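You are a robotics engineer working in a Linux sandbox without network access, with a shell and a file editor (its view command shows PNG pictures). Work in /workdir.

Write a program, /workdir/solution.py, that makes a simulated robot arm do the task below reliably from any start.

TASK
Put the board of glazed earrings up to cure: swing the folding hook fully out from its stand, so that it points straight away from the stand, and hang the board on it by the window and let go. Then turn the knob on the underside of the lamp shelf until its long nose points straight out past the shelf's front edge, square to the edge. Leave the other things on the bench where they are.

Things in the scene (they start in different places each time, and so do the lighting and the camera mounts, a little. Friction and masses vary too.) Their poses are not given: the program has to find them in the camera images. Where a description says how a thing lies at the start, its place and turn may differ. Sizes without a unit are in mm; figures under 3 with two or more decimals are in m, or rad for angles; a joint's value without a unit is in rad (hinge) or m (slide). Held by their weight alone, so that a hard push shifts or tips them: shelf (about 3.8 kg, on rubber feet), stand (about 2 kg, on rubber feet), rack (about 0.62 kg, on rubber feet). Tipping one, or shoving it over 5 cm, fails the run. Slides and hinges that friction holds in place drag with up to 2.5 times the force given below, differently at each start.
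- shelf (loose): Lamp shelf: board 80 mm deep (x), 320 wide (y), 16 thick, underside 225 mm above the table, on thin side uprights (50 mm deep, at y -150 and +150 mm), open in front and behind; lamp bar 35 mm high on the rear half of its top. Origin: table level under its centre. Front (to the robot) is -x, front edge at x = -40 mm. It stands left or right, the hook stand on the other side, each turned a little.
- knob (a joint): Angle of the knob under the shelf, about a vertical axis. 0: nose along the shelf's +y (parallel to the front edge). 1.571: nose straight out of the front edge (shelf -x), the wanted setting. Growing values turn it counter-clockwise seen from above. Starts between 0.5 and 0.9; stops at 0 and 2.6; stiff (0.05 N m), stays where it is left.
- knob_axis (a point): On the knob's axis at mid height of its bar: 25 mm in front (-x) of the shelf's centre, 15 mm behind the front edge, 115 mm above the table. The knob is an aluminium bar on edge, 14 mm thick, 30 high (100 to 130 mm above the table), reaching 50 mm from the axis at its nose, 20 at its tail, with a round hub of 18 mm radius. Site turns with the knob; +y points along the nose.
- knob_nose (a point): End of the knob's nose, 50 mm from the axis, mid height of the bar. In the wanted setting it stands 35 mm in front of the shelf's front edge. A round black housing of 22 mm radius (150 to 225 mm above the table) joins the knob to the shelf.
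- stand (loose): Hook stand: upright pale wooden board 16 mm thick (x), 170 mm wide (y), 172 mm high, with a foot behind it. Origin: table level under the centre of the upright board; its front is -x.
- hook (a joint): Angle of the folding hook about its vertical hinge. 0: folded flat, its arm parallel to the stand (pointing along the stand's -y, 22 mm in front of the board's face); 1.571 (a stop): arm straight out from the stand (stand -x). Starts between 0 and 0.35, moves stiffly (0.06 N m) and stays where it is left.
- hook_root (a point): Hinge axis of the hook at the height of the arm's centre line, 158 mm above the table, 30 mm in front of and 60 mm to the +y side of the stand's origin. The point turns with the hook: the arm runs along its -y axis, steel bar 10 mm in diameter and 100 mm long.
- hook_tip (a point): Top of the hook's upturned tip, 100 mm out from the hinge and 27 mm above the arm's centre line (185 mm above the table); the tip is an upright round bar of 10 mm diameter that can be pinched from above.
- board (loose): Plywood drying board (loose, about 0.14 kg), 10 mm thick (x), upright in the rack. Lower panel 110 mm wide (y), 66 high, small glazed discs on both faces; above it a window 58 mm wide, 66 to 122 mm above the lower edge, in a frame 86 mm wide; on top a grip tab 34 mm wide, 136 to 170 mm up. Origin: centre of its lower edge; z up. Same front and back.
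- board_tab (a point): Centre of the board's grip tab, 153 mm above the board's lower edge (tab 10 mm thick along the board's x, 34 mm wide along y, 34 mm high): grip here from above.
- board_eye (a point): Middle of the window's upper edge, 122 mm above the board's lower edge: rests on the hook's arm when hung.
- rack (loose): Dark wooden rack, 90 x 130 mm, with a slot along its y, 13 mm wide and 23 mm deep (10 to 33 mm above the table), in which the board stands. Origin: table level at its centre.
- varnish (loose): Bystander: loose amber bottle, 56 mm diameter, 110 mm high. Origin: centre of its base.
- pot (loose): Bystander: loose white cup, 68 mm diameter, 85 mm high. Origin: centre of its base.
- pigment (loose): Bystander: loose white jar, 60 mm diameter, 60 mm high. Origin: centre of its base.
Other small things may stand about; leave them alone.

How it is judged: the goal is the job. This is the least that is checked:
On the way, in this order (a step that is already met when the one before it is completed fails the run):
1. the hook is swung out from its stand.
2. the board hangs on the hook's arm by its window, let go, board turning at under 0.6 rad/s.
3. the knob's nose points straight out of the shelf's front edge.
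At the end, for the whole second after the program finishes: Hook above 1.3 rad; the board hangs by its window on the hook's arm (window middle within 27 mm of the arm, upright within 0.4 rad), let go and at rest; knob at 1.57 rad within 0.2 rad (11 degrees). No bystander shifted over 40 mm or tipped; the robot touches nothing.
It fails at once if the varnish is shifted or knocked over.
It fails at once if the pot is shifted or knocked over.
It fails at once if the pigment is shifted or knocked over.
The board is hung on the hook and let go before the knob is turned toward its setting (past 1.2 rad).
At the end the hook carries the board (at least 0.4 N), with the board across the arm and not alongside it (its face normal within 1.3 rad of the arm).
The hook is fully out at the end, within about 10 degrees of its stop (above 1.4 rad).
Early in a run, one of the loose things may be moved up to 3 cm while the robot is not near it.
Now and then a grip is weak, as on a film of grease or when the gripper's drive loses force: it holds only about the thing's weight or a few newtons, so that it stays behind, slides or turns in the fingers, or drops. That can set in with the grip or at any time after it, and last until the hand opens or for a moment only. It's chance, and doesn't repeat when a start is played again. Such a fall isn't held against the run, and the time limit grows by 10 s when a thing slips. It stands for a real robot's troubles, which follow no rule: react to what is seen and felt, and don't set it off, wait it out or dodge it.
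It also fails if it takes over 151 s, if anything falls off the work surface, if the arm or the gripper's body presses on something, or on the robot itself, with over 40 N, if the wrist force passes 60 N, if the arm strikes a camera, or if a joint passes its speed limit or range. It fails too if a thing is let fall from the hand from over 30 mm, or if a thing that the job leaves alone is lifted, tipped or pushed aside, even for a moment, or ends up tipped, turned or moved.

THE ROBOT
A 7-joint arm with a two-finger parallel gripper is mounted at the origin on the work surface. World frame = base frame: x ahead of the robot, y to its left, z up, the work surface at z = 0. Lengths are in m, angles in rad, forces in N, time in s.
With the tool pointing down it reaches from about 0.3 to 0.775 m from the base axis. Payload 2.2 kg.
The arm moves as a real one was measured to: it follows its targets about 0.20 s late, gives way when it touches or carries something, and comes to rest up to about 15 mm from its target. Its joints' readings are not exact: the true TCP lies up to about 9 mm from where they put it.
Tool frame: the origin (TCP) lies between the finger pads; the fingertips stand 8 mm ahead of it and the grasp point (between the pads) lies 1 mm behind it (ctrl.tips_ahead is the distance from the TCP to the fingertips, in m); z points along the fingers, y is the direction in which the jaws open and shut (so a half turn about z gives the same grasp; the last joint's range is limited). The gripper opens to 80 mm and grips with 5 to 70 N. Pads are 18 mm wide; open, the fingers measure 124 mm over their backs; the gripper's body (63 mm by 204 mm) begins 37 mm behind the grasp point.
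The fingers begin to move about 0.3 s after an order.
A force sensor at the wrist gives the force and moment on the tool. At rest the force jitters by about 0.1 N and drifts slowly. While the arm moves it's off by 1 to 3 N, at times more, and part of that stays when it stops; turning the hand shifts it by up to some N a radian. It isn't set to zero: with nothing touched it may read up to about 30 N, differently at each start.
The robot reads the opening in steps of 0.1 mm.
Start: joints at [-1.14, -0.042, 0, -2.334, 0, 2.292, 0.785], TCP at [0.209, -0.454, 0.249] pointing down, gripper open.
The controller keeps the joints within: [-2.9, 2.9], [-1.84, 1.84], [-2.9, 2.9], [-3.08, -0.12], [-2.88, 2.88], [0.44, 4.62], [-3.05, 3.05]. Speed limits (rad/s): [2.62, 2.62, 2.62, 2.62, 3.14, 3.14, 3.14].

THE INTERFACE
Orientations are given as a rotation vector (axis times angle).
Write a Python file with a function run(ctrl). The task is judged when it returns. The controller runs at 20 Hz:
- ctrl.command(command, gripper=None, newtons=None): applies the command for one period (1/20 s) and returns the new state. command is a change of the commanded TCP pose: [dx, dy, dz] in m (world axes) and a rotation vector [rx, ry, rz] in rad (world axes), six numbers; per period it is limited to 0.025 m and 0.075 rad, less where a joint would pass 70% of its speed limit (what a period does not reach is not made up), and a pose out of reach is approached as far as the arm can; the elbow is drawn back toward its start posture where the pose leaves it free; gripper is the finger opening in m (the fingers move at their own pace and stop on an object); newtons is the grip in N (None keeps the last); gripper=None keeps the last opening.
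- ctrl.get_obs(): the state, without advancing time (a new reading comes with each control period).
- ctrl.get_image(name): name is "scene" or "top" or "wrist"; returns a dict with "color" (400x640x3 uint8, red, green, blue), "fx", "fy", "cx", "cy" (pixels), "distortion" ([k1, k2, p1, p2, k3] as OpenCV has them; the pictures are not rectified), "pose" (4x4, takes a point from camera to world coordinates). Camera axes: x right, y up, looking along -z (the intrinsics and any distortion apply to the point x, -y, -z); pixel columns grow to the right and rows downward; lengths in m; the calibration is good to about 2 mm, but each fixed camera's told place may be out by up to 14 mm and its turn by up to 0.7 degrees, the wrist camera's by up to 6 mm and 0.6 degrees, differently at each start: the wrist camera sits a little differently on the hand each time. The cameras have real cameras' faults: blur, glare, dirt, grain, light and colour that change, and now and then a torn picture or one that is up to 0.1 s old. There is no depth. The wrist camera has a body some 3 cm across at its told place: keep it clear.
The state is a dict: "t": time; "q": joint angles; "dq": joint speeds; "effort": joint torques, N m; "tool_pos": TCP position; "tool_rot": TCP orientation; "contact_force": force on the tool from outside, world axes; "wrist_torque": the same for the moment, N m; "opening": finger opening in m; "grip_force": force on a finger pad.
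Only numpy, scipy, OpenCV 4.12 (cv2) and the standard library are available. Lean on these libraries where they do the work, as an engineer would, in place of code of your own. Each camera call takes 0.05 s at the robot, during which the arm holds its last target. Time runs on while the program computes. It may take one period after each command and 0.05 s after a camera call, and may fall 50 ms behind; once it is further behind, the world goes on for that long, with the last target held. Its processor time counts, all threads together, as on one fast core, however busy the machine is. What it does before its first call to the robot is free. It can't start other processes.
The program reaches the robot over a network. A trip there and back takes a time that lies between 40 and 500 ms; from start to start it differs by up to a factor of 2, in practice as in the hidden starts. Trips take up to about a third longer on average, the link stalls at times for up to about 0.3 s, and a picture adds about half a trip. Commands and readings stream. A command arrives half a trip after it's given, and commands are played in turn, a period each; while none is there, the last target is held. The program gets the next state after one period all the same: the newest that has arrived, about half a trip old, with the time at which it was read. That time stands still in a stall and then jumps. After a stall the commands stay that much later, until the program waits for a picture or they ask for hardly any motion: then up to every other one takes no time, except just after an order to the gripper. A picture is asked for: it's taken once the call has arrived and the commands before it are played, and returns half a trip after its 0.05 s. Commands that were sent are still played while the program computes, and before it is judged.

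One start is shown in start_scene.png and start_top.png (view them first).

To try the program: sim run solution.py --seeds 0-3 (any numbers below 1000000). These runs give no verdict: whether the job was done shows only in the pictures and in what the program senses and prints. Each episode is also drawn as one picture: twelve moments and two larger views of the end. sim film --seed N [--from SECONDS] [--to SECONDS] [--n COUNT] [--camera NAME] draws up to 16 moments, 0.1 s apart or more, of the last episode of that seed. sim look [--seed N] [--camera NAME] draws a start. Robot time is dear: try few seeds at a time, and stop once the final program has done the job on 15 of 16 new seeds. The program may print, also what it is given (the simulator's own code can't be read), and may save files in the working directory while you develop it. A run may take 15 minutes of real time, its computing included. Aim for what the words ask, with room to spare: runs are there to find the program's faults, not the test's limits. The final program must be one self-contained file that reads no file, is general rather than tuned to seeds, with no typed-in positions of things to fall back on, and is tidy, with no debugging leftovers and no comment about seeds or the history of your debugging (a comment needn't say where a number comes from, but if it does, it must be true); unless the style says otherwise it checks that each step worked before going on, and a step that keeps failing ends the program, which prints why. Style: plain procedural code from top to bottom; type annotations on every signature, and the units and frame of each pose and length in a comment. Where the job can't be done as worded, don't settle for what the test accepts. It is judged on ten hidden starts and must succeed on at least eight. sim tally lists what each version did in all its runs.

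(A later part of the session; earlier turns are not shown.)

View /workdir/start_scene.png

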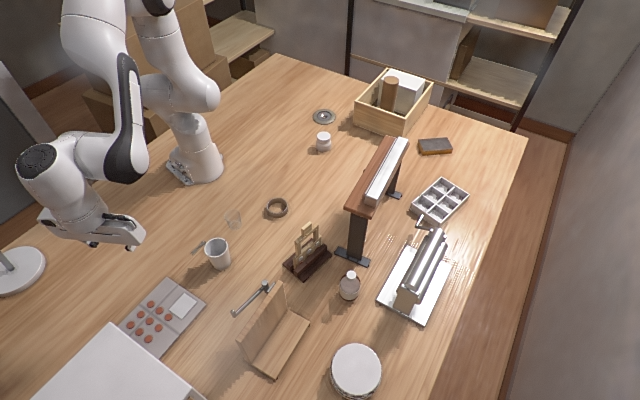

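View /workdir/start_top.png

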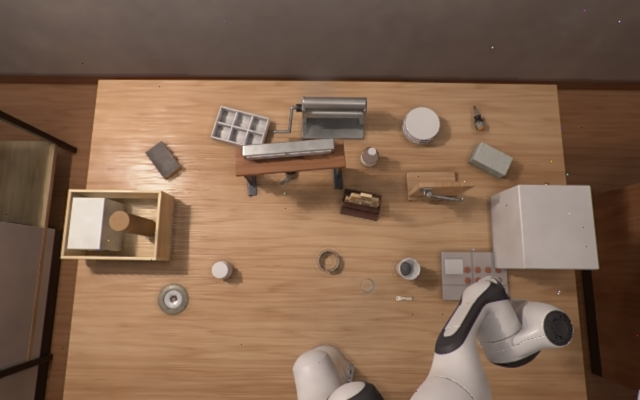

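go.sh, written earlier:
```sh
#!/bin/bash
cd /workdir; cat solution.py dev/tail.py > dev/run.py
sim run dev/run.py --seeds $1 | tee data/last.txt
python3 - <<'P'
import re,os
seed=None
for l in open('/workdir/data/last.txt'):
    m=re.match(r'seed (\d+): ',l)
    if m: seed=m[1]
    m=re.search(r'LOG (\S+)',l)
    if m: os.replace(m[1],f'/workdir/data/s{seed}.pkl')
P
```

```bash
cd /workdir && cat -n solution.py | sed -n 1,430p
```

```bash
cd /workdir && cat -n solution.py | sed -n '431,$p'; cat dev/go.sh dev/tail.py; sim tally
```

```text
     1	"""Swing the hook out, hang the earring board on it, and turn the lamp's knob.
     2	
     3	Things are found by fitting their edges to the pictures: roughly in the fixed cameras, then closely in the
     4	wrist camera just before they are touched. A pose is a 4x4 matrix, in m and in the world frame unless a
     5	comment says otherwise; angles are in rad, forces in N.
     6	"""
     7	from types import SimpleNamespace
     8	from typing import Any, Callable, NamedTuple
     9	
    10	import cv2
    11	import numpy as np
    12	from scipy.optimize import differential_evolution
    13	from scipy.spatial.transform import Rotation, Slerp
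    14	
    15	cv2.setNumThreads(1)
    16	Array = np.ndarray
    17	MM = 0.001
    18	
    19	# ---------------------------------------------------------------- geometry
    20	
    21	
    22	def frame(position: Any = (0, 0, 0), yaw: float = 0.0, pitch: float = 0.0, roll: float = 0.0) -> Array:
    23	    """Pose from a position (m, parent frame) and z-y-x Euler angles (rad)."""
    24	    pose = np.eye(4)
    25	    pose[:3, :3] = Rotation.from_euler("ZYX", [yaw, pitch, roll]).as_matrix()
    26	    pose[:3, 3] = position
    27	    return pose
    28	
    29	
    30	def apply(pose: Array, points: Any) -> Array:
    31	    """Points (m) given in the frame `pose`, expressed in its parent frame."""
    32	    return np.asarray(points) @ pose[:3, :3].T + pose[:3, 3]
    33	
    34	
    35	def hand(position: Any, yaw: float = 0.0, tilt: float = 0.0) -> Array:
    36	    """Tool pose at a position (m, parent frame): fingers down, camera toward `yaw`, tips tilted toward it."""
    37	    return frame(position, yaw, -tilt, np.pi)
    38	
    39	
    40	def shifted(pose: Array, offset: Any) -> Array:
    41	    """A pose moved by an offset (m) along its parent's axes."""
    42	    return frame(offset) @ pose
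    43	
    44	
    45	def twist(start: Array, end: Array) -> Array:
    46	    """Shift (m) and rotation vector (rad) from one pose to another, world axes."""
    47	    return np.r_[end[:3, 3] - start[:3, 3], Rotation.from_matrix(end[:3, :3] @ start[:3, :3].T).as_rotvec()]
    48	
    49	
    50	# ---------------------------------------------------------------- shapes
    51	
    52	
    53	class Part(NamedTuple):
    54	    """Rigid solids; mm, in the part's own frame."""
    55	    boxes: list  # (x0, x1, y0, y1, z0, z1)
    56	    rods: list  # (one end, other end, radius)
    57	    lines: tuple = ()  # (one end, other end) of edges that belong to no box or rod
    58	
    59	
    60	class Model(NamedTuple):
    61	    """A thing: its body and, maybe, a part that turns about a vertical hinge."""
    62	    body: Part
    63	    hinged: Part = Part([], [])
    64	    hinge: tuple = (0, 0, 0)  # mm, body frame
    65	    sense: int = 1  # +1: the joint turns counter-clockwise seen from above
    66	    joint_range: tuple = ()  # rad
    67	    emphasis: float = 1.0  # weight of the hinged part's edges against the body's
    68	
    69	
    70	SHELF = Model(
    71	    body=Part([(-40, 40, -160, 160, 225, 241), (2, 38, -130, 130, 241, 276),
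    72	               (-24.5, 24.5, -153.5, -146.5, 9, 225), (-24.5, 24.5, 146.5, 153.5, 9, 225),
    73	               (-57, 54, -164.5, -135.5, 3, 9), (-57, 54, 135.5, 164.5, 3, 9)],
    74	              [((-25, 0, 151), (-25, 0, 225), 22), ((-25, 0, 131), (-25, 0, 151), 12)]),
    75	    hinged=Part([(-6, 6, -19, 49.5, 100, 130)], [((0, 0, 100), (0, 0, 130), 18)]),
    76	    hinge=(-25, 0, 0), joint_range=(0.3, 2.3), emphasis=1.5)
    77	STAND = Model(
    78	    body=Part([(-8, 8, -84.5, 84.5, 12, 172), (-20, 80, -84.5, 84.5, 4, 12), (-13, -8, 45, 75, 120, 169)], []),
    79	    hinged=Part([], [((0, 0, 139), (0, 0, 174), 7.5), ((0, -8, 158), (0, -100.5, 158), 5),
    80	                     ((0, -100.5, 158), (0, -101, 182), 5)]),
    81	    hinge=(-30, 60, 0), sense=-1, joint_range=(-0.03, 1.63), emphasis=4)
    82	BOARD_BOXES = [(-5, 5, -55, 55, 0, 66), (-5, 5, -43, -29, 66, 122), (-5, 5, 29, 43, 66, 122),
    83	               (-5, 5, -43, 43, 122, 136), (-5, 5, -17, 17, 136, 170)]
    84	BOARD = Model(Part(BOARD_BOXES, []))
    85	RACK_BOXES = [(-45, 45, -65, 65, -8, 0), (-22, -6.5, -65, 65, 0, 23), (6.5, 22, -65, 65, 0, 23)]
    86	RACKED_BOARD = Model(Part(BOARD_BOXES + RACK_BOXES, []))
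    87	POT = Model(Part([], [((0, 0, 0), (0, 0, 85), 34)]))
    88	# Edges of one finger as the wrist camera sees them; mm, tool frame, y counted from the pad's face.
    89	FINGER_LINES = [((8.7, 2, 3), (8.7, 13, 3)), ((8.7, 13.4, 1), (8.7, 13.5, -10.3)),
    90	                ((8.7, 8.5, 2), (8.7, 8.7, -10.3)), ((8.7, 3, -11.3), (8.7, 10, -11.3)),
    91	                ((8.7, 15.4, -12.3), (9.7, 21, -22)), ((8.7, 8, -12.3), (9.7, 13.6, -22)),
    92	                ((7, 7.4, -11.3), (-3, 7.4, -11.3))]
    93	
    94	# A thing's state: position (m) and roll, pitch, yaw (rad) in the world, then its joint (rad).
    95	X, Y, Z, ROLL, PITCH, YAW, JOINT = range(7)
    96	
    97	
    98	def body_pose(state: Array) -> Array:
    99	    """World pose of a thing's body."""
   100	    return frame(state[:3], state[YAW], state[PITCH], state[ROLL])
   101	
   102	
   103	def state_of(pose: Array) -> Array:
   104	    """State of a thing without a joint, from its world pose."""
   105	    return np.r_[pose[:3, 3], Rotation.from_matrix(pose[:3, :3]).as_euler("ZYX")[::-1], 0]
   106	
   107	
   108	def part_poses(model: Model, state: Array) -> list[Array]:
   109	    """World poses of a thing's body and of its hinged part."""
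   110	    body = body_pose(state)
   111	    return [body, body @ frame(np.array(model.hinge) * MM, model.sense * state[JOINT])]
   112	
   113	
   114	def part_edges(part: Part, eye: Array) -> list[tuple[Array, Array]]:
   115	    """Line segments that a part shows to an eye; all in m, part frame."""
   116	    edges = [(np.array(start) * MM, np.array(end) * MM) for start, end in part.lines]
   117	    for box in part.boxes:
   118	        bounds = np.reshape(box, (3, 2)) * MM
   119	        facing = (eye[:, None] - bounds) * [-1, 1] > 0.1 * np.linalg.norm(eye - bounds.mean(1))
   120	        for along, a, b in ((0, 1, 2), (1, 0, 2), (2, 0, 1)):
   121	            for i, j in ((0, 0), (0, 1), (1, 0), (1, 1)):
   122	                if facing[a, i] or facing[b, j]:
   123	                    ends = np.empty((2, 3))
   124	                    ends[:, along], ends[:, a], ends[:, b] = bounds[along], bounds[a, i], bounds[b, j]
   125	                    edges.append((ends[0], ends[1]))
   126	    for start, end, radius in part.rods:
   127	        start, end, radius = np.array(start) * MM, np.array(end) * MM, radius * MM
   128	        axis = (end - start) / np.linalg.norm(end - start)
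   129	        side = np.cross(axis, eye - start)
   130	        side *= radius / np.linalg.norm(side)
   131	        edges += [(start + side, end + side), (start - side, end - side)]
   132	        if radius < 6 * MM:  # a thin bar, with a round end
   133	            beyond = np.cross(eye - end, side)
   134	            turn = np.linspace(0, np.pi, 7)[:, None]
   135	            cap = end + np.cos(turn) * side + np.sin(turn) * beyond * radius / np.linalg.norm(beyond)
   136	            edges += list(zip(cap, cap[1:]))
   137	        else:
   138	            turn = np.linspace(0, 2 * np.pi, 13)[:, None]
   139	            ring = 1.03 * (np.cos(turn) * side + np.sin(turn) * np.cross(axis, side))
   140	            edges += [(centre + a, centre + b) for centre in (start, end) for a, b in zip(ring, ring[1:])]
   141	    return edges
   142	
   143	
   144	def hidden_by(part: Part, eye: Array, points: Array) -> Array:
   145	    """Which points a part hides from an eye; all in m, part frame."""
   146	    rays = points - eye
   147	    bounds = (np.reshape(part.boxes, (-1, 3, 2, 1)) + np.array([[0.2], [-0.2]])) * MM
   148	    low, high = ((bounds[:, :, k] - eye[:, None]) / (rays.T + 1e-12) for k in (0, 1))
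   149	    near, far = np.minimum(low, high).max(1), np.maximum(low, high).min(1)
   150	    hidden = ((near < far) & (near < 1) & (far > 0)).any(0)
   151	    for start, end, radius in part.rods:
   152	        axis = (np.array(end) - start) * MM
   153	        offset = eye - np.array(start) * MM
   154	        ray_along, eye_along = rays @ axis / (axis @ axis), offset @ axis / (axis @ axis)
   155	        ray_across, eye_across = rays - np.outer(ray_along, axis), offset - eye_along * axis
   156	        ends = (np.array([[0.01], [0.99]]) - eye_along) / (ray_along + 1e-12)
   157	        near, far = np.maximum(ends.min(0), 0), np.minimum(ends.max(0), 1)
   158	        closest = np.clip(-(ray_across @ eye_across) / (ray_across ** 2).sum(1), near, far)
   159	        miss = np.linalg.norm(eye_across + closest[:, None] * ray_across, axis=1)
   160	        hidden |= (near < far) & (miss < 0.9 * radius * MM)
   161	    return hidden
   162	
   163	
   164	def sample_edges(edges: list, spacing: float) -> tuple[Array, Array]:
   165	    """Points about `spacing` (m) apart along segments, and their unit tangents."""
   166	    starts, ends = np.array(edges).reshape(-1, 2, 3).transpose(1, 0, 2)
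   167	    lengths = np.linalg.norm(ends - starts, axis=1)
   168	    counts = np.maximum(1, np.round(lengths / spacing)).astype(int)
   169	    edge = np.repeat(np.arange(len(counts)), counts)
   170	    share = (np.arange(len(edge)) - (np.cumsum(counts) - counts)[edge] + 0.5) / counts[edge]
   171	    return starts[edge] + share[:, None] * (ends - starts)[edge], ((ends - starts) / lengths[:, None])[edge]
   172	
   173	
   174	# ---------------------------------------------------------------- pictures
   175	
   176	DIRECTIONS = 12  # of edges, over a half turn
   177	SEEN = 0.44  # mean edge strength along an outline that is really there
   178	
   179	
   180	class View(NamedTuple):
   181	    """A rectified picture, reduced to its edges."""
   182	    pose: Array  # camera (x right, y down, z ahead) in the world
   183	    matrix: Array  # camera matrix, pixels
   184	    edges: Array  # [direction of the normal, row, column], strength 0 to 1
   185	    screens: list  # (Part, world pose) of what stands in the way
   186	
   187	
   188	def make_view(picture: dict) -> View:
   189	    """Rectify a picture and find colour edges that stand out from the wood grain about them."""
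   190	    matrix = np.array([[picture["fx"], 0, picture["cx"]], [0, picture["fy"], picture["cy"]], [0, 0, 1]])
   191	    maps = cv2.initUndistortRectifyMap(matrix, np.array(picture["distortion"]), None, matrix,
   192	                                       picture["color"].shape[1::-1], cv2.CV_32FC1)
   193	    colour = cv2.remap(cv2.medianBlur(picture["color"], 3), *maps, cv2.INTER_LINEAR,
   194	                       borderMode=cv2.BORDER_REPLICATE)
   195	    opponents = np.float32([[0.33, 0.33, 0.33], [2, 0, -2], [-1, 2, -1]])
   196	    colour = cv2.transform(np.log(colour.astype(np.float32) + 20), opponents)
   197	    slope_x = cv2.Sobel(colour, cv2.CV_32F, 1, 0, scale=0.125)
   198	    slope_y = cv2.Sobel(colour, cv2.CV_32F, 0, 1, scale=0.125)
   199	    rows, columns = np.mgrid[-3:4, -3:4]
   200	    edges = []
   201	    for angle in np.arange(DIRECTIONS) * np.pi / DIRECTIONS:
   202	        c, s = np.cos(angle), np.sin(angle)
   203	        streak = np.exp(-((c * columns + s * rows) / 0.7) ** 2 - ((c * rows - s * columns) / 3.0) ** 2)
   204	        streak[streak < 0.1] = 0
   205	        slope = cv2.filter2D(cv2.addWeighted(slope_x, c, slope_y, s, 0), -1, streak / streak.sum())
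   206	        edges.append(cv2.sqrt(cv2.transform(slope * slope, np.ones((1, 3), np.float32))))
   207	    for k, across in enumerate(np.roll(edges, DIRECTIONS // 2, axis=0)):
   208	        strength = np.maximum(edges[k] - across, 0)
   209	        edges[k] = strength / (strength + cv2.blur(strength, (21, 21)) + 0.025)
   210	    return View(picture["pose"] @ np.diag([1.0, -1, -1, 1]), matrix, np.array(edges), [])
   211	
   212	
   213	def project(view: View, points: Array) -> Array:
   214	    """Pixels (column, row) of world points (m)."""
   215	    local = (points - view.pose[:3, 3]) @ view.pose[:3, :3] @ view.matrix.T
   216	    return local[..., :2] / np.maximum(local[..., 2:], 1e-3)
   217	
   218	
   219	def edge_normals(view: View, points: Array, tangents: Array) -> tuple[Array, Array]:
   220	    """Unit normals in the picture of edges through world points, and their direction indices."""
   221	    along = project(view, points + MM * tangents) - project(view, points)
   222	    angle = np.arctan2(along[:, 0], -along[:, 1])
   223	    return np.c_[np.cos(angle), np.sin(angle)], np.round(angle / np.pi * DIRECTIONS).astype(int) % DIRECTIONS
   224	
   225	
   226	def edge_strength(edges: Array, pixels: Array, directions: Array) -> Array:
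   227	    """Edge strength at pixels [edge point, trial, 2]; 0 outside the picture."""
   228	    height, width = edges.shape[1:]
   229	    columns, rows = pixels[..., 0].astype(np.float32), pixels[..., 1].astype(np.float32)
   230	    columns[(rows < 1) | (rows > height - 2)] = -9
   231	    return cv2.remap(edges.reshape(-1, width), columns, rows + np.float32(directions[:, None] * height),
   232	                     cv2.INTER_LINEAR)
   233	
   234	
   235	def outline(model: Model, state: Array, view: View, spacing: float) -> tuple[Array, Array, Array]:
   236	    """A thing's unhidden edge points and tangents (m, world), and which lie on its hinged part."""
   237	    eye = view.pose[:3, 3]
   238	    parts = list(zip((model.body, model.hinged), part_poses(model, state)))
   239	    points, tangents, hinged = [], [], []
   240	    for index, (part, pose) in enumerate(parts):
   241	        local, along = sample_edges(part_edges(part, apply(np.linalg.inv(pose), eye)), spacing / model.emphasis ** index)
   242	        points.append(apply(pose, local))
   243	        tangents.append(along @ pose[:3, :3].T)
   244	        hinged.append(np.full(len(local), index == 1))
   245	    points, tangents, hinged = np.vstack(points), np.vstack(tangents), np.hstack(hinged)
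   246	    seen = np.ones(len(points), bool)
   247	    for part, pose in parts + view.screens:
   248	        inverse = np.linalg.inv(pose)
   249	        seen &= ~hidden_by(part, apply(inverse, eye), apply(inverse, points))
   250	    return points[seen], tangents[seen], hinged[seen]
   251	
   252	
   253	def in_picture(view: View, points: Array) -> Array:
   254	    """Which world points (m) fall inside the picture."""
   255	    pixels = project(view, points)
   256	    return ((pixels > 4) & (pixels < np.array(view.edges.shape[:0:-1]) - 5)).all(1)
   257	
   258	
   259	def widen(view: View, pixels: int) -> View:
   260	    """The view with its edges spread out, so that a coarse search doesn't step over them."""
   261	    size = 2 * pixels + 1
   262	    spread = [cv2.blur(cv2.dilate(layer, np.ones((size, size), np.uint8)), (3, 3)) for layer in view.edges]
   263	    return view._replace(edges=np.array(spread))
   264	
   265	
   266	def shift_scores(model: Model, state: Array, view: View, shifts: Array, spacing: float) -> Array:
   267	    """Mean edge strength along a thing's outline for each trial shift (m, world)."""
   268	    points, tangents, _ = outline(model, state, view, spacing)
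   269	    directions = edge_normals(view, points, tangents)[1]
   270	    to_pixels = view.pose[:3, :3] @ view.matrix.T
   271	    base, moved = np.float32((points - view.pose[:3, 3]) @ to_pixels), np.float32(shifts @ to_pixels)
   272	    depth = np.maximum(base[:, 2:] + moved[:, 2], 1e-3)
   273	    pixels = np.stack([(base[:, k:k + 1] + moved[:, k]) / depth for k in (0, 1)], -1)
   274	    return edge_strength(view.edges, pixels, directions).mean(0)
   275	
   276	
   277	def grid(*axes: Any) -> Array:
   278	    """All combinations of the given coordinates, one in each row."""
   279	    return np.stack(np.meshgrid(*axes, indexing="ij"), -1).reshape(-1, len(axes))
   280	
   281	
   282	def span(reach: float, step: float) -> Array:
   283	    """Values from -reach to reach, about `step` apart."""
   284	    return np.linspace(-reach, reach, 2 * round(reach / step) + 1)
   285	
   286	
   287	def profiles(view: View, points: Array, tangents: Array, steps: Array) -> Array:
   288	    """Edge strength across the edges through world points, at offsets `steps` (pixels) along their normals."""
   289	    normals, directions = edge_normals(view, points, tangents)
   290	    return edge_strength(view.edges, project(view, points)[:, None] + steps[:, None] * normals[:, None], directions)
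   291	
   292	
   293	def improve(model: Model, state: Array, start: Array, view: View, slack: Array, reach: float, spacing: float) -> Array:
   294	    """Best state whose outline lies within some `reach` pixels of the present one; straying from `start` costs."""
   295	    points, tangents, hinged = outline(model, state, view, spacing)
   296	    inside = in_picture(view, points)
   297	    if inside.sum() < 20:
   298	        return state
   299	    points, tangents, hinged = points[inside], tangents[inside], hinged[inside]
   300	    normals, pixels = edge_normals(view, points, tangents)[0], project(view, points)
   301	    slopes = []  # pixels along each normal for a change of each entry by its slack
   302	    for change in np.diag(slack) / 100:
   303	        body, arm = (new @ np.linalg.inv(old)
   304	                     for new, old in zip(part_poses(model, state + change), part_poses(model, state)))
   305	        moved = np.where(hinged[:, None], apply(arm, points), apply(body, points))
   306	        slopes.append(100 * ((project(view, moved) - pixels) * normals).sum(1))
   307	    slopes = np.transpose(slopes)
   308	    sizes, axes = np.linalg.eigh(slopes.T @ slopes / (len(points) * reach ** 2) + np.eye(7) / 2.5 ** 2)
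   309	    axes = axes / np.sqrt(sizes)
   310	    pitch = reach / 8  # pixels between the table's columns
   311	    steps = span(5 * reach, pitch)
   312	    table = profiles(view, points, tangents, steps)
   313	    table = cv2.GaussianBlur(cv2.dilate(table, np.ones((1, 3), np.uint8)), (9, 1), 1.8)
   314	    strayed = ((state - start) / np.maximum(slack, 1e-9))[:, None]
   315	
   316	    def cost(trials: Array) -> Array:
   317	        columns = np.clip((slopes @ axes @ trials - steps[0]) / pitch + 0.5, 0, len(steps) - 1).astype(int)
   318	        return 0.003 * ((strayed + axes @ trials) ** 2).sum(0) - np.take_along_axis(table, columns, 1).mean(0)
   319	
   320	    best = differential_evolution(cost, [(-1, 1)] * 7, strategy="rand1bin", maxiter=45, popsize=15, tol=0,
   321	                                  mutation=(0.3, 0.6), recombination=0.9, x0=np.zeros(7), rng=0, polish=False,
   322	                                  updating="deferred", vectorized=True)
   323	    return state + slack * (axes @ best.x)
   324	
   325	
   326	def refine(model: Model, start: Array, view: View, slack: Any, spacing: float = 4 * MM,
   327	           reaches: tuple = (3.5, 1.2)) -> Array:
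   328	    """Fit a thing's state to the picture's edges; `slack` is how far each entry may plausibly be off."""
   329	    state = start
   330	    for reach in reaches:
   331	        state = improve(model, state, start, view, np.array(slack), reach, spacing)
   332	    return state
   333	
   334	
   335	def support(model: Model, state: Array, view: View) -> tuple[float, float]:
   336	    """Mean edge strength along the outline within the picture: of the body, and of the hinged part."""
   337	    points, tangents, hinged = outline(model, state, view, 4 * MM)
   338	    strength, inside = profiles(view, points, tangents, span(1, 0.5)).max(1), in_picture(view, points)
   339	    body, arm = (strength[inside & part].sum() / max(30, (inside & part).sum()) for part in (~hinged, hinged))
   340	    return float(body), float(arm)
   341	
   342	
   343	def variants(states: list[Array], entry: int, changes: Any) -> list[Array]:
   344	    """Each state with each of the changes added to one entry."""
   345	    return [state + change * np.eye(7)[entry] for state in states for change in changes]
   346	
   347	
   348	def search(model: Model, states: list[Array], view: View, shifts: Array, spacing: float) -> Array:
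   349	    """The state and shift (m, world), out of all pairs, that best matches the picture."""
   350	    scores = np.array([shift_scores(model, state, view, shifts, spacing) for state in states])
   351	    state, shift = np.unravel_index(scores.argmax(), scores.shape)
   352	    return states[state] + np.r_[shifts[shift], 0, 0, 0, 0]
   353	
   354	
   355	def read_joint(model: Model, state: Array, view: View) -> Array:
   356	    """The state with the joint at the angle that best matches the picture."""
   357	    if not model.joint_range:
   358	        return state
   359	    trials = variants([state], JOINT, np.arange(*model.joint_range, 0.05) - state[JOINT])
   360	    return max(trials, key=lambda trial: support(model, trial, view)[1])
   361	
   362	
   363	def locate(model: Model, guess: Array, view: View, reach: float) -> Array:
   364	    """State of a thing that stands on the table within `reach` (m) of a guess, from a wrist picture."""
   365	    slack = [0.01, 0.01, 0.008, 0.018, 0.018, 0.04, 0.1]
   366	    wide = widen(view, 3)
   367	    shifts = grid(span(reach, 5 * MM), span(reach, 5 * MM), span(7 * MM, 7 * MM))
   368	    state = search(model, variants([guess], YAW, span(0.04 + 2 * reach, 0.04)), wide, shifts, 10 * MM)
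   369	    state = read_joint(model, state, wide)
   370	    starts = [(state, (6, 2.5)), (state, (14, 5, 2))]
   371	    if reach < 0.025:
   372	        starts.append((np.r_[guess[:JOINT], state[JOINT]], (16, 6, 2)))
   373	    fits = [refine(model, start, view, slack, 6 * MM, reaches) for start, reaches in starts]
   374	    state = max(fits, key=lambda fit: np.dot(support(model, fit, view), (1, model.emphasis / 4)))
   375	    return refine(model, read_joint(model, state, widen(view, 1)), view, slack)
   376	
   377	
   378	def survey(model: Model, base: Array, turn: float, top: View, scene: View) -> list[Array]:
   379	    """Likeliest states of a thing anywhere in the work area, from the two fixed cameras; best first."""
   380	    states, scores = [], []
   381	    for strip in np.array_split(span(0.46, 6 * MM), 3):  # m, world y
   382	        centre = base + np.r_[0.56, strip.mean(), 0, 0, 0, 0, 0]
   383	        shifts = grid(span(0.21, 6 * MM), strip - strip.mean(), [0])
   384	        for state in variants([centre], YAW, span(turn, 0.07)):
   385	            score = shift_scores(model, state, top, shifts, 14 * MM)
   386	            best = np.argpartition(score, -60)[-60:]
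   387	            states.append(state + np.pad(shifts[best], ((0, 0), (0, 4))))
   388	            scores.append(score[best])
   389	    states, scores = np.vstack(states), np.hstack(scores)
   390	    between_cameras = grid(span(30 * MM, 5 * MM), span(30 * MM, 5 * MM), [0])
   391	    peaks = []
   392	    for _ in range(20):
   393	        state = states[scores.argmax()]
   394	        peaks.append((scores.max() + shift_scores(model, state, scene, between_cameras, 10 * MM).max(), state))
   395	        scores[(np.abs(states - state) < [0.025, 0.025, 1, 1, 1, 0.25, 1]).all(1)] = 0
   396	    return [state for _, state in sorted(peaks, key=lambda peak: -peak[0])]
   397	
   398	
   399	def calibrate_wrist(view: View, tool: Array, opening: float) -> tuple[Array, float]:
   400	    """Correction (tool frame) of the wrist camera's told pose, from the open fingers; and its support."""
   401	    lines = tuple([(x, side * (y + opening / 2 / MM), z) for x, y, z in line]
   402	                  for line in FINGER_LINES for side in (-1, 1))
   403	    fingers = Model(Part([], [], lines))
   404	    view = view._replace(pose=np.linalg.inv(tool) @ view.pose, screens=[])
   405	    state = search(fingers, [np.zeros(7)], widen(view, 1), grid(*[span(7.5 * MM, 0.6 * MM)] * 3), MM)
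   406	    state = refine(fingers, state, view, np.array([4 * MM] * 3 + [0.004] * 3 + [0]), MM)
   407	    return np.linalg.inv(body_pose(state)), support(fingers, state, view)[0]
   408	
   409	
   410	# ---------------------------------------------------------------- the arm
   411	
   412	RATE = 20  # control periods per second
   413	TRAVEL_HEIGHT = 0.32  # m, world z of the TCP: above everything in the work area
   414	TOUCH = 2.5  # N: a change of the force that means contact
   415	OPEN = 0.08  # m between the pads
   416	Robot = SimpleNamespace  # see `connect`
   417	
   418	
   419	class Setback(Exception):
   420	    """A step didn't work; it may be tried again."""
   421	
   422	
   423	def tool_pose(reading: dict) -> Array:
   424	    """World pose of the tool in a reading."""
   425	    pose = frame(reading["tool_pos"])
   426	    pose[:3, :3] = Rotation.from_rotvec(reading["tool_rot"]).as_matrix()
   427	    return pose
   428	
   429	
   430	def connect(ctrl: Any) -> Robot:
```

```text
   431	    """The controller with its readings, the poses asked of it, its delay (s) and the wrist camera's correction."""
   432	    reading = ctrl.get_obs()
   433	    return Robot(ctrl=ctrl, readings=[reading] * 5, targets=[tool_pose(reading)] * 30, delay=0.6, camera_fix=np.eye(4))
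   434	
   435	
   436	def step(robot: Robot, target: Array, trim: Any = 0.0, **grip: float) -> None:
   437	    """Spend one period heading for a pose; `trim` (a twist) makes up for the arm's friction and sag."""
   438	    robot.readings.append(robot.ctrl.command(twist(robot.targets[-1], target) + trim, **grip))
   439	    robot.targets.append(target)
   440	
   441	
   442	def force(robot: Robot) -> Array:
   443	    """Recent force on the tool, world axes, with the sensor's offset."""
   444	    return np.median([reading["contact_force"] for reading in robot.readings[-3:]], axis=0)
   445	
   446	
   447	def rest(robot: Robot, creep: float = 0.6 * MM) -> None:
   448	    """Hold the target until the arm has answered, and moves by less than `creep` (m) in three periods."""
   449	    answered = robot.readings[-1]["t"] + robot.delay + 0.15
   450	    for _ in range(3 * RATE):
   451	        step(robot, robot.targets[-1])
   452	        old, new = robot.readings[-4], robot.readings[-1]
   453	        drift = np.abs(twist(tool_pose(old), tool_pose(new)))
   454	        if new["t"] > max(answered, old["t"] + 0.1) and drift[:3].max() < creep and drift[3:].max() < 5 * creep:
   455	            return
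   456	
   457	
   458	def retrace(robot: Robot, mark: int) -> None:
   459	    """Go back the way the hand came, to where it was when `mark` targets had been set."""
   460	    for past in robot.targets[:mark - 2:-1]:
   461	        if not np.allclose(past, robot.targets[-1]):
   462	            step(robot, past)
   463	    rest(robot)
   464	
   465	
   466	def move(robot: Robot, waypoints: list[Array], speed: float = 0.3, turn_rate: float = 1.1,
   467	         limit: float = 15.0, steer: bool = False) -> None:
   468	    """Go through poses at `speed` (m/s); go back and give up if the force changes by over `limit`.
   469	
   470	    With `steer`, the arm's drift off the path is corrected on the way.
   471	    """
   472	    poses = [robot.targets[-1]] + waypoints
   473	    legs = np.array([twist(a, b) for a, b in zip(poses, poses[1:])])
   474	    seconds = np.maximum(np.linalg.norm(legs[:, :3], axis=1) / speed, np.linalg.norm(legs[:, 3:], axis=1) / turn_rate)
   475	    knots = np.r_[0, np.cumsum(seconds + 1e-4)]
   476	    ramp = np.hanning(8 if speed < 0.1 else 13)[1:-1]
   477	    progress = np.cumsum(np.convolve(np.ones(int(knots[-1] * RATE) + 1), ramp))
   478	    times = np.minimum(progress / progress[-1] * knots[-1], knots[-1])
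   479	    turns = Slerp(knots, Rotation.from_matrix([pose[:3, :3] for pose in poses]))(times).as_matrix()
   480	    positions = np.transpose([np.interp(times, knots, [pose[k, 3] for pose in poses]) for k in range(3)])
   481	    free, mark, lag = force(robot), len(robot.targets), round(robot.delay * RATE)
   482	    for position, turn in zip(positions, turns):
   483	        target, trim = frame(position), np.zeros(6)
   484	        target[:3, :3] = turn
   485	        if steer:
   486	            due = robot.targets[-lag - 7:-lag + 2]  # where the arm should be by now, give or take
   487	            offsets = np.array([past[:3, 3] for past in due]) - robot.readings[-1]["tool_pos"]
   488	            trim[:3] = 0.05 * offsets[np.linalg.norm(offsets, axis=1).argmin()]
   489	        step(robot, target, trim)
   490	        if np.linalg.norm(force(robot) - free) > limit:
   491	            retrace(robot, mark)
   492	            raise Setback("the hand met something on its way")
   493	
   494	
   495	def raised(robot: Robot, height: float) -> Array:
   496	    """The present target, lifted to `height` (m, world) if it is lower."""
   497	    return shifted(robot.targets[-1], (0, 0, max(0.0, height - robot.targets[-1][2, 3])))
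   498	
   499	
   500	def travel(robot: Robot, goal: Array, height: float = TRAVEL_HEIGHT) -> None:
   501	    """Rise to `height` (m, world) and go to a pose, turning the hand the way its last joint has room for."""
   502	    start = raised(robot, height)
   503	    yaws = [np.arctan2(pose[1, 0], pose[0, 0]) for pose in (start, goal)]
   504	    turn = (yaws[1] - yaws[0] + np.pi) % (2 * np.pi) - np.pi
   505	    roundabout = []
   506	    if abs(turn) > 1.5 and abs(robot.readings[-1]["q"][6] - turn) > 3.2:
   507	        roundabout = [hand((start[:3, 3] + goal[:3, 3]) / 2, yaws[0] + turn / 2 + np.pi)]
   508	    move(robot, [start, *roundabout, goal], turn_rate=1.3)
   509	
   510	
   511	def settle(robot: Robot, tolerance: float, rounds: int = 3, free: Array | None = None) -> None:
   512	    """Come to rest, and trim until the reading is within `tolerance` (m) of the target.
   513	
   514	    Given the force read while touching nothing, `free`, it doesn't trim against a contact.
   515	    """
   516	    for trims in range(rounds + 1):
   517	        rest(robot, np.clip(tolerance / 5, 0.6 * MM, 1.5 * MM))
   518	        error = twist(tool_pose(robot.readings[-1]), robot.targets[-1])
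   519	        if free is not None and (push := np.linalg.norm(force(robot) - free)) > TOUCH:
   520	            away = (force(robot) - free) / push
   521	            error[:3] -= min(0.0, error[:3] @ away) * away
   522	        distance, angle = np.linalg.norm(error[:3]), np.linalg.norm(error[3:])
   523	        if trims == rounds or (distance < tolerance and angle < 0.06):
   524	            break
   525	        periods = 1 + int(max(distance / 0.006, angle / 0.03))
   526	        for _ in range(periods):
   527	            step(robot, robot.targets[-1], 0.85 * error / periods)
   528	    if distance > 0.025:
   529	        raise Setback("the arm doesn't get where it is sent")
   530	
   531	
   532	def order_jaws(robot: Robot, opening: float, newtons: float = 20.0) -> None:
   533	    """Start the jaws toward an opening (m)."""
   534	    step(robot, robot.targets[-1], gripper=opening, newtons=newtons)
   535	
   536	
   537	def set_jaws(robot: Robot, opening: float, newtons: float = 20.0) -> float:
   538	    """Move the jaws toward an opening (m), wait until they stop, and return where they stopped."""
   539	    before = robot.readings[-1]["opening"]
   540	    order_jaws(robot, opening, newtons)
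   541	    for _ in range(60):
   542	        step(robot, robot.targets[-1])
   543	        old, new = robot.readings[-4], robot.readings[-1]
   544	        stopped = new["t"] > old["t"] + 0.1 and abs(new["opening"] - old["opening"]) < 0.25 * MM
   545	        if abs(new["opening"] - opening) < MM or (stopped and abs(new["opening"] - before) > MM):
   546	            break
   547	    return robot.readings[-1]["opening"]
   548	
   549	
   550	def holding(robot: Robot) -> bool:
   551	    """Whether something as thick as the hook or the board keeps the jaws apart."""
   552	    return robot.readings[-1]["opening"] > 7 * MM
   553	
   554	
   555	def wrist_view(robot: Robot) -> View:
   556	    """A wrist picture with the camera's pose corrected and the fingers marked as being in the way."""
   557	    view = make_view(robot.ctrl.get_image("wrist"))
   558	    robot.readings.append(robot.ctrl.get_obs())
   559	    tool, half = tool_pose(robot.readings[-1]), robot.readings[-1]["opening"] / 2 / MM
   560	    boxes = [(-10, 10, *sorted((side * (half + inner), side * (half + outer))), *along)  # mm, tool frame
   561	             for side in (-1, 1) for inner, outer, along in ((-1, 15, (-12, 5)), (8, 26, (-40, -12)))]
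   562	    return view._replace(pose=tool @ robot.camera_fix @ np.linalg.inv(tool) @ view.pose,
   563	                         screens=[(Part(boxes, []), tool)])
   564	
   565	
   566	def upright(robot: Robot, state: Array) -> Array:
   567	    """A standing thing's state without its seeming tilt, which comes from the hand's reading and pivots on the TCP."""
   568	    tcp = tool_pose(robot.readings[-1])[:3, 3]
   569	    under_tcp = apply(np.linalg.inv(body_pose(state)), tcp)
   570	    return np.r_[tcp - apply(frame(yaw=state[YAW]), under_tcp), 0, 0, state[YAW:]]
   571	
   572	
   573	def look(robot: Robot, model: Model, guess: Array, reach: float, name: str) -> tuple[Array, View]:
   574	    """Locate a standing thing within `reach` (m) of a guess; a bad picture is taken again.
   575	
   576	    Returns its state, and the view with the camera's pose corrected so that the thing is upright in it.
   577	    """
   578	    for _ in range(2):
   579	        view = wrist_view(robot)
   580	        seen = locate(model, guess, view, reach)
   581	        body, hinged = support(model, seen, view)
   582	        if body > SEEN and (hinged > 0.8 * SEEN or not model.joint_range):
   583	            state = upright(robot, seen)
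   584	            fix = body_pose(state) @ np.linalg.inv(body_pose(seen))
   585	            return state, view._replace(pose=fix @ view.pose, screens=[(p, fix @ pose) for p, pose in view.screens])
   586	    raise Setback(f"the {name} isn't seen where it was expected")
   587	
   588	
   589	def look_from(state: Array, viewpoint: Array) -> Array:
   590	    """World pose of a viewpoint that is given in the frame on the table under a thing."""
   591	    return frame((state[X], state[Y], 0), state[YAW]) @ viewpoint
   592	
   593	
   594	def find(robot: Robot, model: Model, guesses: list[Array], viewpoint: Array, name: str) -> tuple[Array, View]:
   595	    """Visit the best guesses until the thing is seen."""
   596	    for guess in guesses[:3]:
   597	        travel(robot, look_from(guess, viewpoint))
   598	        settle(robot, 20 * MM)
   599	        try:
   600	            return look(robot, model, guess, 0.07, name)
   601	        except Setback as setback:
   602	            print(setback)
   603	    raise Setback(f"the {name} wasn't found")
   604	
   605	
   606	def persist(action: Callable, robot: Robot, bench: SimpleNamespace, tries: int) -> None:
   607	    """Do a step, trying it again after a setback."""
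   608	    for attempt in range(tries):
   609	        try:
   610	            return action(robot, bench)
   611	        except Setback as setback:
   612	            print(f"{action.__name__}: {setback}")
   613	    raise Setback(f"{action.__name__} failed {tries} times")
   614	
   615	
   616	# ---------------------------------------------------------------- the job
   617	
   618	# Where the tool stands to look at each thing; m, that thing's frame.
   619	STAND_VIEWPOINT = hand((-0.17, 0.03, 0.30), tilt=0.52)
   620	RACK_VIEWPOINT = hand((-0.15, 0, 0.30), tilt=0.5)
   621	SHELF_VIEWPOINT = hand((-0.21, 0, 0.31), tilt=0.6)
   622	HOOK_GAP = 0.034  # m between the pads while they stand either side of the hook
   623	STRAIGHT_OUT = np.pi / 2  # the hook's stop, and the knob's wanted setting
   624	
   625	
   626	def find_things(robot: Robot, bench: SimpleNamespace) -> None:
   627	    """Calibrate the wrist camera, list likely places of the things, and find the stand."""
   628	    pictures, times = [], []
   629	    for name in ("top", "scene", "wrist"):
   630	        pictures.append(robot.ctrl.get_image(name))
   631	        times.append(robot.ctrl.get_obs()["t"])
   632	    trip = np.clip((np.diff(times).min() - 0.05) / 1.5, 0.04, 0.55)  # s: a picture takes 1.5 trips and 0.05 s
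   633	    robot.delay = trip + 0.25
   634	    robot.readings.append(reading := robot.ctrl.get_obs())
   635	    top, scene, wrist = map(make_view, pictures)
   636	    robot.camera_fix, seen = calibrate_wrist(wrist, tool_pose(reading), reading["opening"])
   637	    if seen < SEEN:
   638	        raise Setback("the fingers aren't seen clearly")
   639	    top, scene = widen(top, 1), widen(scene, 1)
   640	    bench.shelves = survey(SHELF, 0.7 * np.eye(7)[JOINT], 0.85, top, scene)
   641	    bench.racks = survey(RACKED_BOARD, 0.01 * np.eye(7)[Z], 1.0, top, scene)
   642	    stands = survey(STAND, 0.17 * np.eye(7)[JOINT], 0.5, top, scene)
   643	    bench.stand = find(robot, STAND, stands, STAND_VIEWPOINT, "stand")[0]
   644	
   645	
   646	def over_hook(stand: Array, angle: float, radius: float, height: float, yaw: float) -> Array:
   647	    """Tool pose over the hook at `angle`: TCP `radius` from the hinge and at `height` (m), `yaw` in the stand's frame."""
   648	    point = np.array(STAND.hinge) * MM + (-radius * np.sin(angle), -radius * np.cos(angle), height)
   649	    return hand(apply(body_pose(stand), point), stand[YAW] + yaw)
   650	
   651	
   652	def pull_hook(robot: Robot, bench: SimpleNamespace) -> float:
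   653	    """Pinch the tip along the arm, as no finger fits behind it, and draw it out; returns the angle reached."""
   654	    yaw = -0.15 - bench.stand[JOINT] / 2
   655	    order_jaws(robot, HOOK_GAP)
   656	    for _ in range(2):  # the stand may have been moved since it was seen
   657	        stand = bench.stand
   658	        move(robot, [over_hook(stand, stand[JOINT], 0.1, 0.22, yaw)])
   659	        settle(robot, 6 * MM)
   660	        bench.stand = look(robot, STAND, stand, 0.04, "stand")[0]
   661	        if np.linalg.norm(bench.stand[:2] - stand[:2]) < 0.015:
   662	            break
   663	    stand = bench.stand
   664	    start, height, free = stand[JOINT], 0.176, force(robot)
   665	    move(robot, [over_hook(stand, start, 0.1, 0.2, yaw), over_hook(stand, start, 0.1, height, yaw)], 0.06,
   666	         limit=7, steer=True)
   667	    settle(robot, 1.5 * MM, free=free)
   668	    if force(robot)[Z] - free[Z] > TOUCH:
   669	        height += 0.005  # a finger rests on the arm
   670	        move(robot, [over_hook(stand, start, 0.1, height, yaw)], 0.04)
   671	    if not 7 * MM < set_jaws(robot, 0.0, 12) < 13 * MM:
   672	        raise Setback("the hook's tip isn't between the fingers")
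   673	    arc = [over_hook(stand, angle, 0.1, height, yaw) for angle in np.linspace(start, max(0.7, start + 0.3), 8)]
   674	    move(robot, arc, 0.05, limit=10)
   675	    rest(robot)
   676	    if not holding(robot):
   677	        raise Setback("the hook's tip slid out of the fingers")
   678	    tip = apply(np.linalg.inv(body_pose(stand)), robot.readings[-1]["tool_pos"]) - np.array(STAND.hinge) * MM
   679	    return float(np.arctan2(-tip[X], -tip[Y]))
   680	
   681	
   682	def sweep_hook(robot: Robot, stand: Array, start: float) -> None:
   683	    """Straddle the arm loosely, so that the stand isn't pulled, and sweep it from `start` to its stop."""
   684	    radius = 0.085  # m
   685	
   686	    def straddle(angle: float, height: float = 0.163) -> Array:
   687	        return over_hook(stand, angle, radius, height, max(0.0, 1.3 - angle))
   688	
   689	    set_jaws(robot, HOOK_GAP)
   690	    move(robot, [raised(robot, 0.2), straddle(start, 0.2)], 0.15, 1.3)
   691	    settle(robot, 6 * MM, 1)
   692	    free = force(robot)
   693	    move(robot, [straddle(start)], 0.06, limit=7, steer=True)
< truncated lines 264-328 >
...between the fingers")
   759	
   760	
   761	def board_in_rack(rack: Array, view: View) -> Array | None:
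   762	    """State of the board, which may lean or sit anywhere along the slot; None if it isn't there."""
   763	    view = view._replace(screens=view.screens + [(Part(RACK_BOXES, []), body_pose(rack))])
   764	    along_slot = np.outer(span(0.03, 2 * MM), body_pose(rack)[:3, 1])
   765	    board = search(BOARD, variants([rack], PITCH, span(0.16, 0.016)), widen(view, 1), along_slot, 4 * MM)
   766	    board = refine(BOARD, board, view, [0.002, 0.002, 0.003, 0.01, 0.03, 0.02, 0])
   767	    print("in rack", board - rack, support(BOARD, board, view)[0])
   768	    return board if support(BOARD, board, view)[0] > SEEN else None
   769	
   770	
   771	def pick_board(robot: Robot, bench: SimpleNamespace) -> Array:
   772	    """Take the board from the rack by its tab; returns the tool's pose in the board's frame (m)."""
   773	    order_jaws(robot, OPEN)
   774	    rack, view = find(robot, RACKED_BOARD, bench.racks, RACK_VIEWPOINT, "rack")
   775	    bench.racks = [rack]
   776	    board = board_in_rack(rack, view)
   777	    if board is None:
   778	        raise Setback("the board isn't seen in the rack")
   779	    grip = choose_grip(board, bench.shelf)
   780	    tab = body_pose(board) @ grip
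   781	    grip_tab(robot, tab, 0.06 if abs(grip[0, 0]) > 0.5 else 0.04, 50)
   782	    grip = np.linalg.inv(body_pose(board)) @ tool_pose(robot.readings[-1])
   783	    move(robot, [tab @ frame((0, 0, -0.035))], 0.06, limit=12, steer=True)
   784	    rest(robot)
   785	    if not holding(robot):
   786	        raise Setback("the board stayed in the rack")
   787	    return grip
   788	
   789	
   790	# Poses of the board on its way onto the hook: the place of the window's centre along the arm from the tip's
   791	# axis and its height (mm, stand's frame), and the lean of the board's top away from the stand (rad).
   792	ABOVE_HOOK = (-65, 295, 0)
   793	UPRIGHT_PATH = [(-28, 285, 0), (-28, 169, 0), (25, 169, 0), (50, 158, 0), (50, 137, 0)]
   794	# Leaning, the board slides in under the arm with its lower edge higher than the pot.
   795	SCOOP_PATH = [(-75, 260, 0.5), (-75, 205, 0.75), (-24, 160, 0.75), (-10, 165, 0.6), (11, 168.5, 0.38),
   796	              (57, 169, 0), (57, 137, 0)]
   797	
   798	
   799	def on_hook(stand: Array, along: float, height: float, lean: float) -> Array:
   800	    """World pose of the board for one entry of a path onto the hook."""
   801	    arm = part_poses(STAND, stand)[1]
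   802	    window = apply(arm, np.array([0, along - 100, height]) * MM)
   803	    return frame(window, stand[YAW] + STRAIGHT_OUT - stand[JOINT], -lean) @ frame((0, 0, -0.094))
   804	
   805	
   806	def check_grip(tool: Array, view: View, grip: Array) -> Array:
   807	    """The tool's pose in the board's frame (m) as it is seen now: the board may have slid or turned."""
   808	    turned = [state_of(tool @ frame(pitch=turn) @ np.linalg.inv(grip)) for turn in span(0.6, 0.04)]
   809	    slides = grid(span(0.012, 0.002), [0], np.arange(-0.006, 0.028, 0.002)) @ tool[:3, :3].T
   810	    guesses = state_of(tool @ np.linalg.inv(grip)), search(BOARD, turned, widen(view, 2), slides, 4 * MM)
   811	    firm, slipped = (refine(BOARD, guess, view, [0.003] * 3 + [0.02] * 3 + [0], 2 * MM) for guess in guesses)
   812	    board = slipped if support(BOARD, slipped, view)[0] > support(BOARD, firm, view)[0] + 0.05 else firm
   813	    print("in hand", firm - guesses[0], support(BOARD, firm, view)[0], slipped - guesses[0], support(BOARD, slipped, view)[0])
   814	    return np.linalg.inv(body_pose(board)) @ tool
   815	
   816	
   817	def thread_board(robot: Robot, bench: SimpleNamespace) -> None:
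   818	    """Carry the board to the hook, pass its window over the tip, set it down on the arm and let go."""
   819	    if bench.grip[0, 0] < -0.5:  # the board's faces are alike: turn the one on the camera's side to the stand
   820	        bench.grip = frame(yaw=np.pi) @ bench.grip
   821	    above = on_hook(bench.stand, *ABOVE_HOOK) @ bench.grip
   822	    travel(robot, above, above[2, 3])
   823	    settle(robot, 15 * MM)
   824	    if not holding(robot):
   825	        raise Setback("the board was dropped")
   826	    if bench.grip[0, 0] > 0.5:  # held by its edges, the board hides the hook
   827	        view = wrist_view(robot)
   828	    else:
   829	        bench.stand, view = look(robot, STAND, bench.stand, 0.02, "stand")
   830	    bench.grip = check_grip(view.screens[0][1], view, bench.grip)
   831	    poses = [on_hook(bench.stand, *entry) @ bench.grip for entry in (SCOOP_PATH if bench.pot_near else UPRIGHT_PATH)]
   832	    mark = len(robot.targets)
   833	    try:
   834	        move(robot, poses[:2], 0.12, 0.7, limit=8, steer=True)
   835	        settle(robot, 3 * MM)
   836	        free = force(robot)
   837	        move(robot, poses[2:], 0.04, 0.3, limit=8, steer=True)
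   838	        settle(robot, 3 * MM, 1, free)
   839	        if np.linalg.norm((force(robot) - free)[:2]) > 6:
   840	            raise Setback("the board is caught on the hook")
   841	    except Setback:
   842	        retrace(robot, mark)
   843	        raise
   844	    set_jaws(robot, robot.readings[-1]["opening"] + 0.018)
   845	
   846	
   847	def board_hangs(stand: Array, view: View) -> bool:
   848	    """Whether the board is seen hanging by its window somewhere along the hook's arm."""
   849	    view = view._replace(screens=view.screens + [(STAND.hinged, part_poses(STAND, stand)[1])])
   850	    eye = on_hook(stand, 50, 135, 0) @ frame((0, 0, 0.122))
   851	    poses = [eye @ frame(yaw=yaw, roll=roll) @ frame((0, 0, -0.122)) for yaw in span(0.3, 0.1) for roll in span(0.3, 0.1)]
   852	    shifts = grid(span(0.04, 2 * MM), span(0.024, 2 * MM), [0]) @ eye[:3, :3].T
   853	    board = search(BOARD, [state_of(pose) for pose in poses], widen(view, 2), shifts, 8 * MM)
   854	    board = refine(BOARD, board, view, [0.005, 0.005, 0.003, 0.05, 0.03, 0.05, 0])
   855	    print("hung", board - state_of(poses[24]), support(BOARD, board, view)[0])
   856	    return support(BOARD, board, view)[0] > SEEN
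   857	
   858	
   859	def hang_board(robot: Robot, bench: SimpleNamespace) -> None:
   860	    """Fetch the board unless it is in the hand already, hang it, and see that it hangs."""
   861	    if not holding(robot) or robot.readings[-1]["grip_force"] < 1:
   862	        bench.grip = pick_board(robot, bench)
   863	    thread_board(robot, bench)
   864	    view = look_at_stand(robot, bench)
   865	    if not board_hangs(bench.stand, view):
   866	        raise Setback("the board isn't seen on the hook")
   867	
   868	
   869	KNOB_SLANT = 0.5  # the hand comes at the knob this far from square, from the side the nose starts on
   870	LAST_PUSH = 133.0  # s: a push begun later wouldn't end in time
   871	KNOB_TILT = 0.76  # from the vertical; the camera hangs below the hand, clear of the shelf
   872	
   873	
   874	def at_knob(shelf: Array, ahead: float, left: float, height: float, tilt: float = KNOB_TILT) -> Array:
   875	    """Tool pose with the TCP `ahead` and `left` of the knob's axis, as the hand faces, and at `height` (m)."""
   876	    facing = body_pose(shelf) @ frame(np.array(SHELF.hinge) * MM, -KNOB_SLANT)
   877	    return facing @ hand((ahead, left, height), np.pi, -tilt)
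   878	
   879	
   880	def finger_on_nose(shelf: Array, angle: float, side: int, gap: float = 0.0, back: float = 0.0) -> Array:
   881	    """Tool pose with the left (`side` 1) or right (-1) pad `gap` (m) beside the nose at `angle`, `back` (m) short of it."""
   882	    seen_at = np.pi / 2 + side * (angle + KNOB_SLANT - np.pi / 2)
   883	    nose = np.array([-np.sin(seen_at), np.cos(seen_at)])
   884	    corner = 50 * nose + 9 * np.array([nose[1], -nose[0]])  # mm, as the hand faces
   885	    tip = (corner + 11 * (np.array([1, 0]) if seen_at < np.pi / 2 else -nose)) * MM
   886	    return at_knob(shelf, tip[0] - 0.009 - back, side * (tip[1] + gap - OPEN / 2), 0.118)
   887	
   888	
   889	def reach_under_shelf(robot: Robot, bench: SimpleNamespace) -> None:
   890	    """Turn the hand round and tilt it, to face the knob from a little way off."""
   891	    viewpoint = at_knob(bench.shelf, -0.105, -0.015, 0.21)
   892	    knob = at_knob(bench.shelf, -0.035, 0, 0)[:3, 3]
   893	    bearing, distance = np.arctan2(knob[1], knob[0]), np.hypot(knob[0], knob[1])
   894	    plane = frame(yaw=bearing)  # the arm's plane when it reaches for the knob
   895	    order_jaws(robot, OPEN)
   896	    move(robot, [plane @ hand((distance - 0.13, 0, TRAVEL_HEIGHT), np.pi / 2),
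   897	                 plane @ hand((distance - 0.13, 0, 0.31), np.pi, -0.1)], turn_rate=1.4)
   898	    if bench.shelf[YAW] - KNOB_SLANT - bearing > -0.47:
   899	        # The wrist has to pass through straight; it does so without flipping only within the arm's plane.
   900	        move(robot, [plane @ hand((distance - 0.1, 0, 0.2), np.pi, -0.95)], 0.15, 0.6)
   901	    move(robot, [viewpoint], 0.1, 0.4)
   902	    settle(robot, 15 * MM)
   903	
   904	
   905	def push_nose(robot: Robot, shelf: Array, aim: float, side: int) -> None:
   906	    """Bring one finger beside the nose, push it round to the angle `aim`, and draw the finger away."""
   907	    start = shelf[JOINT]
   908	    move(robot, [finger_on_nose(shelf, start, side, 0.011, 0.032)], 0.14, limit=10)
   909	    settle(robot, 4 * MM)
   910	    move(robot, [finger_on_nose(shelf, start, side, 0.011)], 0.05, limit=8, steer=True)
   911	    arc = [finger_on_nose(shelf, angle, side) for angle in np.linspace(start, aim, 9)]
   912	    move(robot, arc, 0.028, limit=12, steer=True)
   913	    settle(robot, 2.5 * MM, 2)
   914	    move(robot, [finger_on_nose(shelf, aim, side, 0.016), finger_on_nose(shelf, aim, side, 0.016, 0.03)], 0.08)
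   915	
   916	
   917	def turn_knob(robot: Robot, bench: SimpleNamespace) -> None:
   918	    """Push the nose round until it is seen to point straight out; each miss corrects the next aim."""
   919	    viewpoint, aim, pushed = robot.targets[-1], STRAIGHT_OUT, False
   920	    for pushes in range(5):
   921	        shelf = look(robot, SHELF, bench.shelf, 0.012, "shelf")[0]
   922	        if np.linalg.norm(shelf[:3] - bench.shelf[:3]) > 0.016:
   923	            raise Setback("the shelf seems to be somewhere else than before")
   924	        bench.shelf, error = shelf, STRAIGHT_OUT - shelf[JOINT]
   925	        if abs(error) < 0.09:
   926	            return
   927	        if pushes == 4 or robot.readings[-1]["t"] > LAST_PUSH:
   928	            break
   929	        aim += np.clip(error, -0.15, 0.15) * pushed
   930	        try:
   931	            push_nose(robot, shelf, aim, 1 if error > 0 else -1)
   932	            pushed = True
   933	        except Setback as setback:
   934	            print(setback)
   935	            pushed = False
   936	            move(robot, [robot.targets[-1] @ frame((0, 0, -0.03))], 0.06)
   937	        move(robot, [viewpoint], 0.15)
   938	        rest(robot, 1.5 * MM)
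   939	    raise Setback(f"the knob stands at {bench.shelf[JOINT]:.2f} rad")
   940	
   941	
   942	def find_shelf(robot: Robot, bench: SimpleNamespace) -> None:
   943	    """Locate the shelf, which the hand has to keep clear of from here on."""
   944	    bench.shelf = find(robot, SHELF, bench.shelves, SHELF_VIEWPOINT, "shelf")[0]
   945	
   946	
   947	def run(ctrl: Any) -> None:
   948	    """Do the job; stop, and say why, if a step keeps failing."""
   949	    robot, bench = connect(ctrl), SimpleNamespace()
   950	    try:
   951	        for action, tries in ((find_things, 3), (swing_hook_out, 4), (find_shelf, 1), (hang_board, 3),
   952	                              (reach_under_shelf, 1), (turn_knob, 2)):
   953	            persist(action, robot, bench, tries)
   954	    except Setback as setback:
   955	        print(f"Stopped: {setback}.")
   956	    else:
   957	        print(f"Done: hook at {bench.stand[JOINT]:.2f} rad, board hung, knob at {bench.shelf[JOINT]:.2f} rad.")
#!/bin/bash
cd /workdir; cat solution.py dev/tail.py > dev/run.py
sim run dev/run.py --seeds $1 | tee data/last.txt
python3 - <<'P'
import re,os
seed=None
for l in open('/workdir/data/last.txt'):
    m=re.match(r'seed (\d+): ',l)
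    if m: seed=m[1]
    m=re.search(r'LOG (\S+)',l)
    if m: os.replace(m[1],f'/workdir/data/s{seed}.pkl')
P

# ---- development wrapper
import pickle as _pk, time as _tm
np.set_printoptions(precision=3,suppress=True,linewidth=160)
_run=run;_L=dict(pics=[],fits=[],log=[],ev=[]);_C=[None]
class _W:
    def __init__(s,c): s.c=c;s.tips_ahead=c.tips_ahead;s.t=0
    def get_obs(s): o=s.c.get_obs();s.t=o['t'];return o
    def command(s,d,**k):
        o=s.c.command(d,**k);s.t=o['t'];_L['log'].append((np.array(d),k,o));return o
    def get_image(s,n):
        p=s.c.get_image(n);_L['pics'].append((n,p,s.get_obs()));return p
_names={id(v):k for k,v in list(globals().items()) if isinstance(v,Model)}
_refine=refine
def refine(m,s,views,*a,**k):
    r=_refine(m,s,views,*a,**k);v=views
    _L['fits'].append((len(_L['pics'])-1,_names.get(id(m),'F'),r,v.pose,[(tuple(p),T) for p,T in v.screens],_C[0].t));return r
_step=step
def step(robot,target,*a,**k):
    _step(robot,target,*a,**k);_L['log'][-1]+=(target,)
def _trace(name):
    f=globals()[name]
    def g(*a,**k):
        _L['ev'].append((name,len(_L['log']),_C[0].t))
        if name not in('move','settle','set_jaws'): print(f'[{_C[0].t:.1f}] {name}')
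        return f(*a,**k)
    g.__name__=name;globals()[name]=g
for _n in 'move settle set_jaws thread_board pull_hook sweep_hook pick_board pick_up_fallen_board hang_board reach_under_shelf turn_knob'.split():
    if _n in globals(): _trace(_n)
_look=look
def look(robot,m,*a,**k):
    s,v=_look(robot,m,*a,**k);print(f'  [{_C[0].t:.1f}] {_names[id(m)]}',s,np.array(support(m,s,v)));return s,v
def run(ctrl):
    _C[0]=_W(ctrl)
    try: _run(_C[0])
    finally:
        f='/workdir/data/r_%d.pkl'%(_tm.time_ns()//1000%10**11);_pk.dump(_L,open(f,'wb'));print('LOG',f)
version 1, dev/probe1.py: 1 runs, on seeds 1; peak wrist force 1 N, highest fall 0 mm, largest shift of a thing to be left alone 0 mm
version 2, dev/probe2.py: 28 runs, on seeds 2-29; peak wrist force 0 N, highest fall 0 mm, largest shift of a thing to be left alone 0 mm
version 3, dev/run.py: 1 runs, on seeds 2; peak wrist force 24 N, highest fall 0 mm, largest shift of a thing to be left alone 0 mm
version 4, dev/run.py: 4 runs, on seeds 1,3,5,15; peak wrist force 23 N, highest fall 61 mm, largest shift of a thing to be left alone 0 mm
version 5, dev/run.py: 4 runs, on seeds 1,5-6,15; peak wrist force 9 N, highest fall 1 mm, largest shift of a thing to be left alone 1 mm
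version 6, dev/run.py: 4 runs, on seeds 6-8,15; peak wrist force 8 N, highest fall 0 mm, largest shift of a thing to be left alone 1 mm
The program as it stands hasn't run.
```

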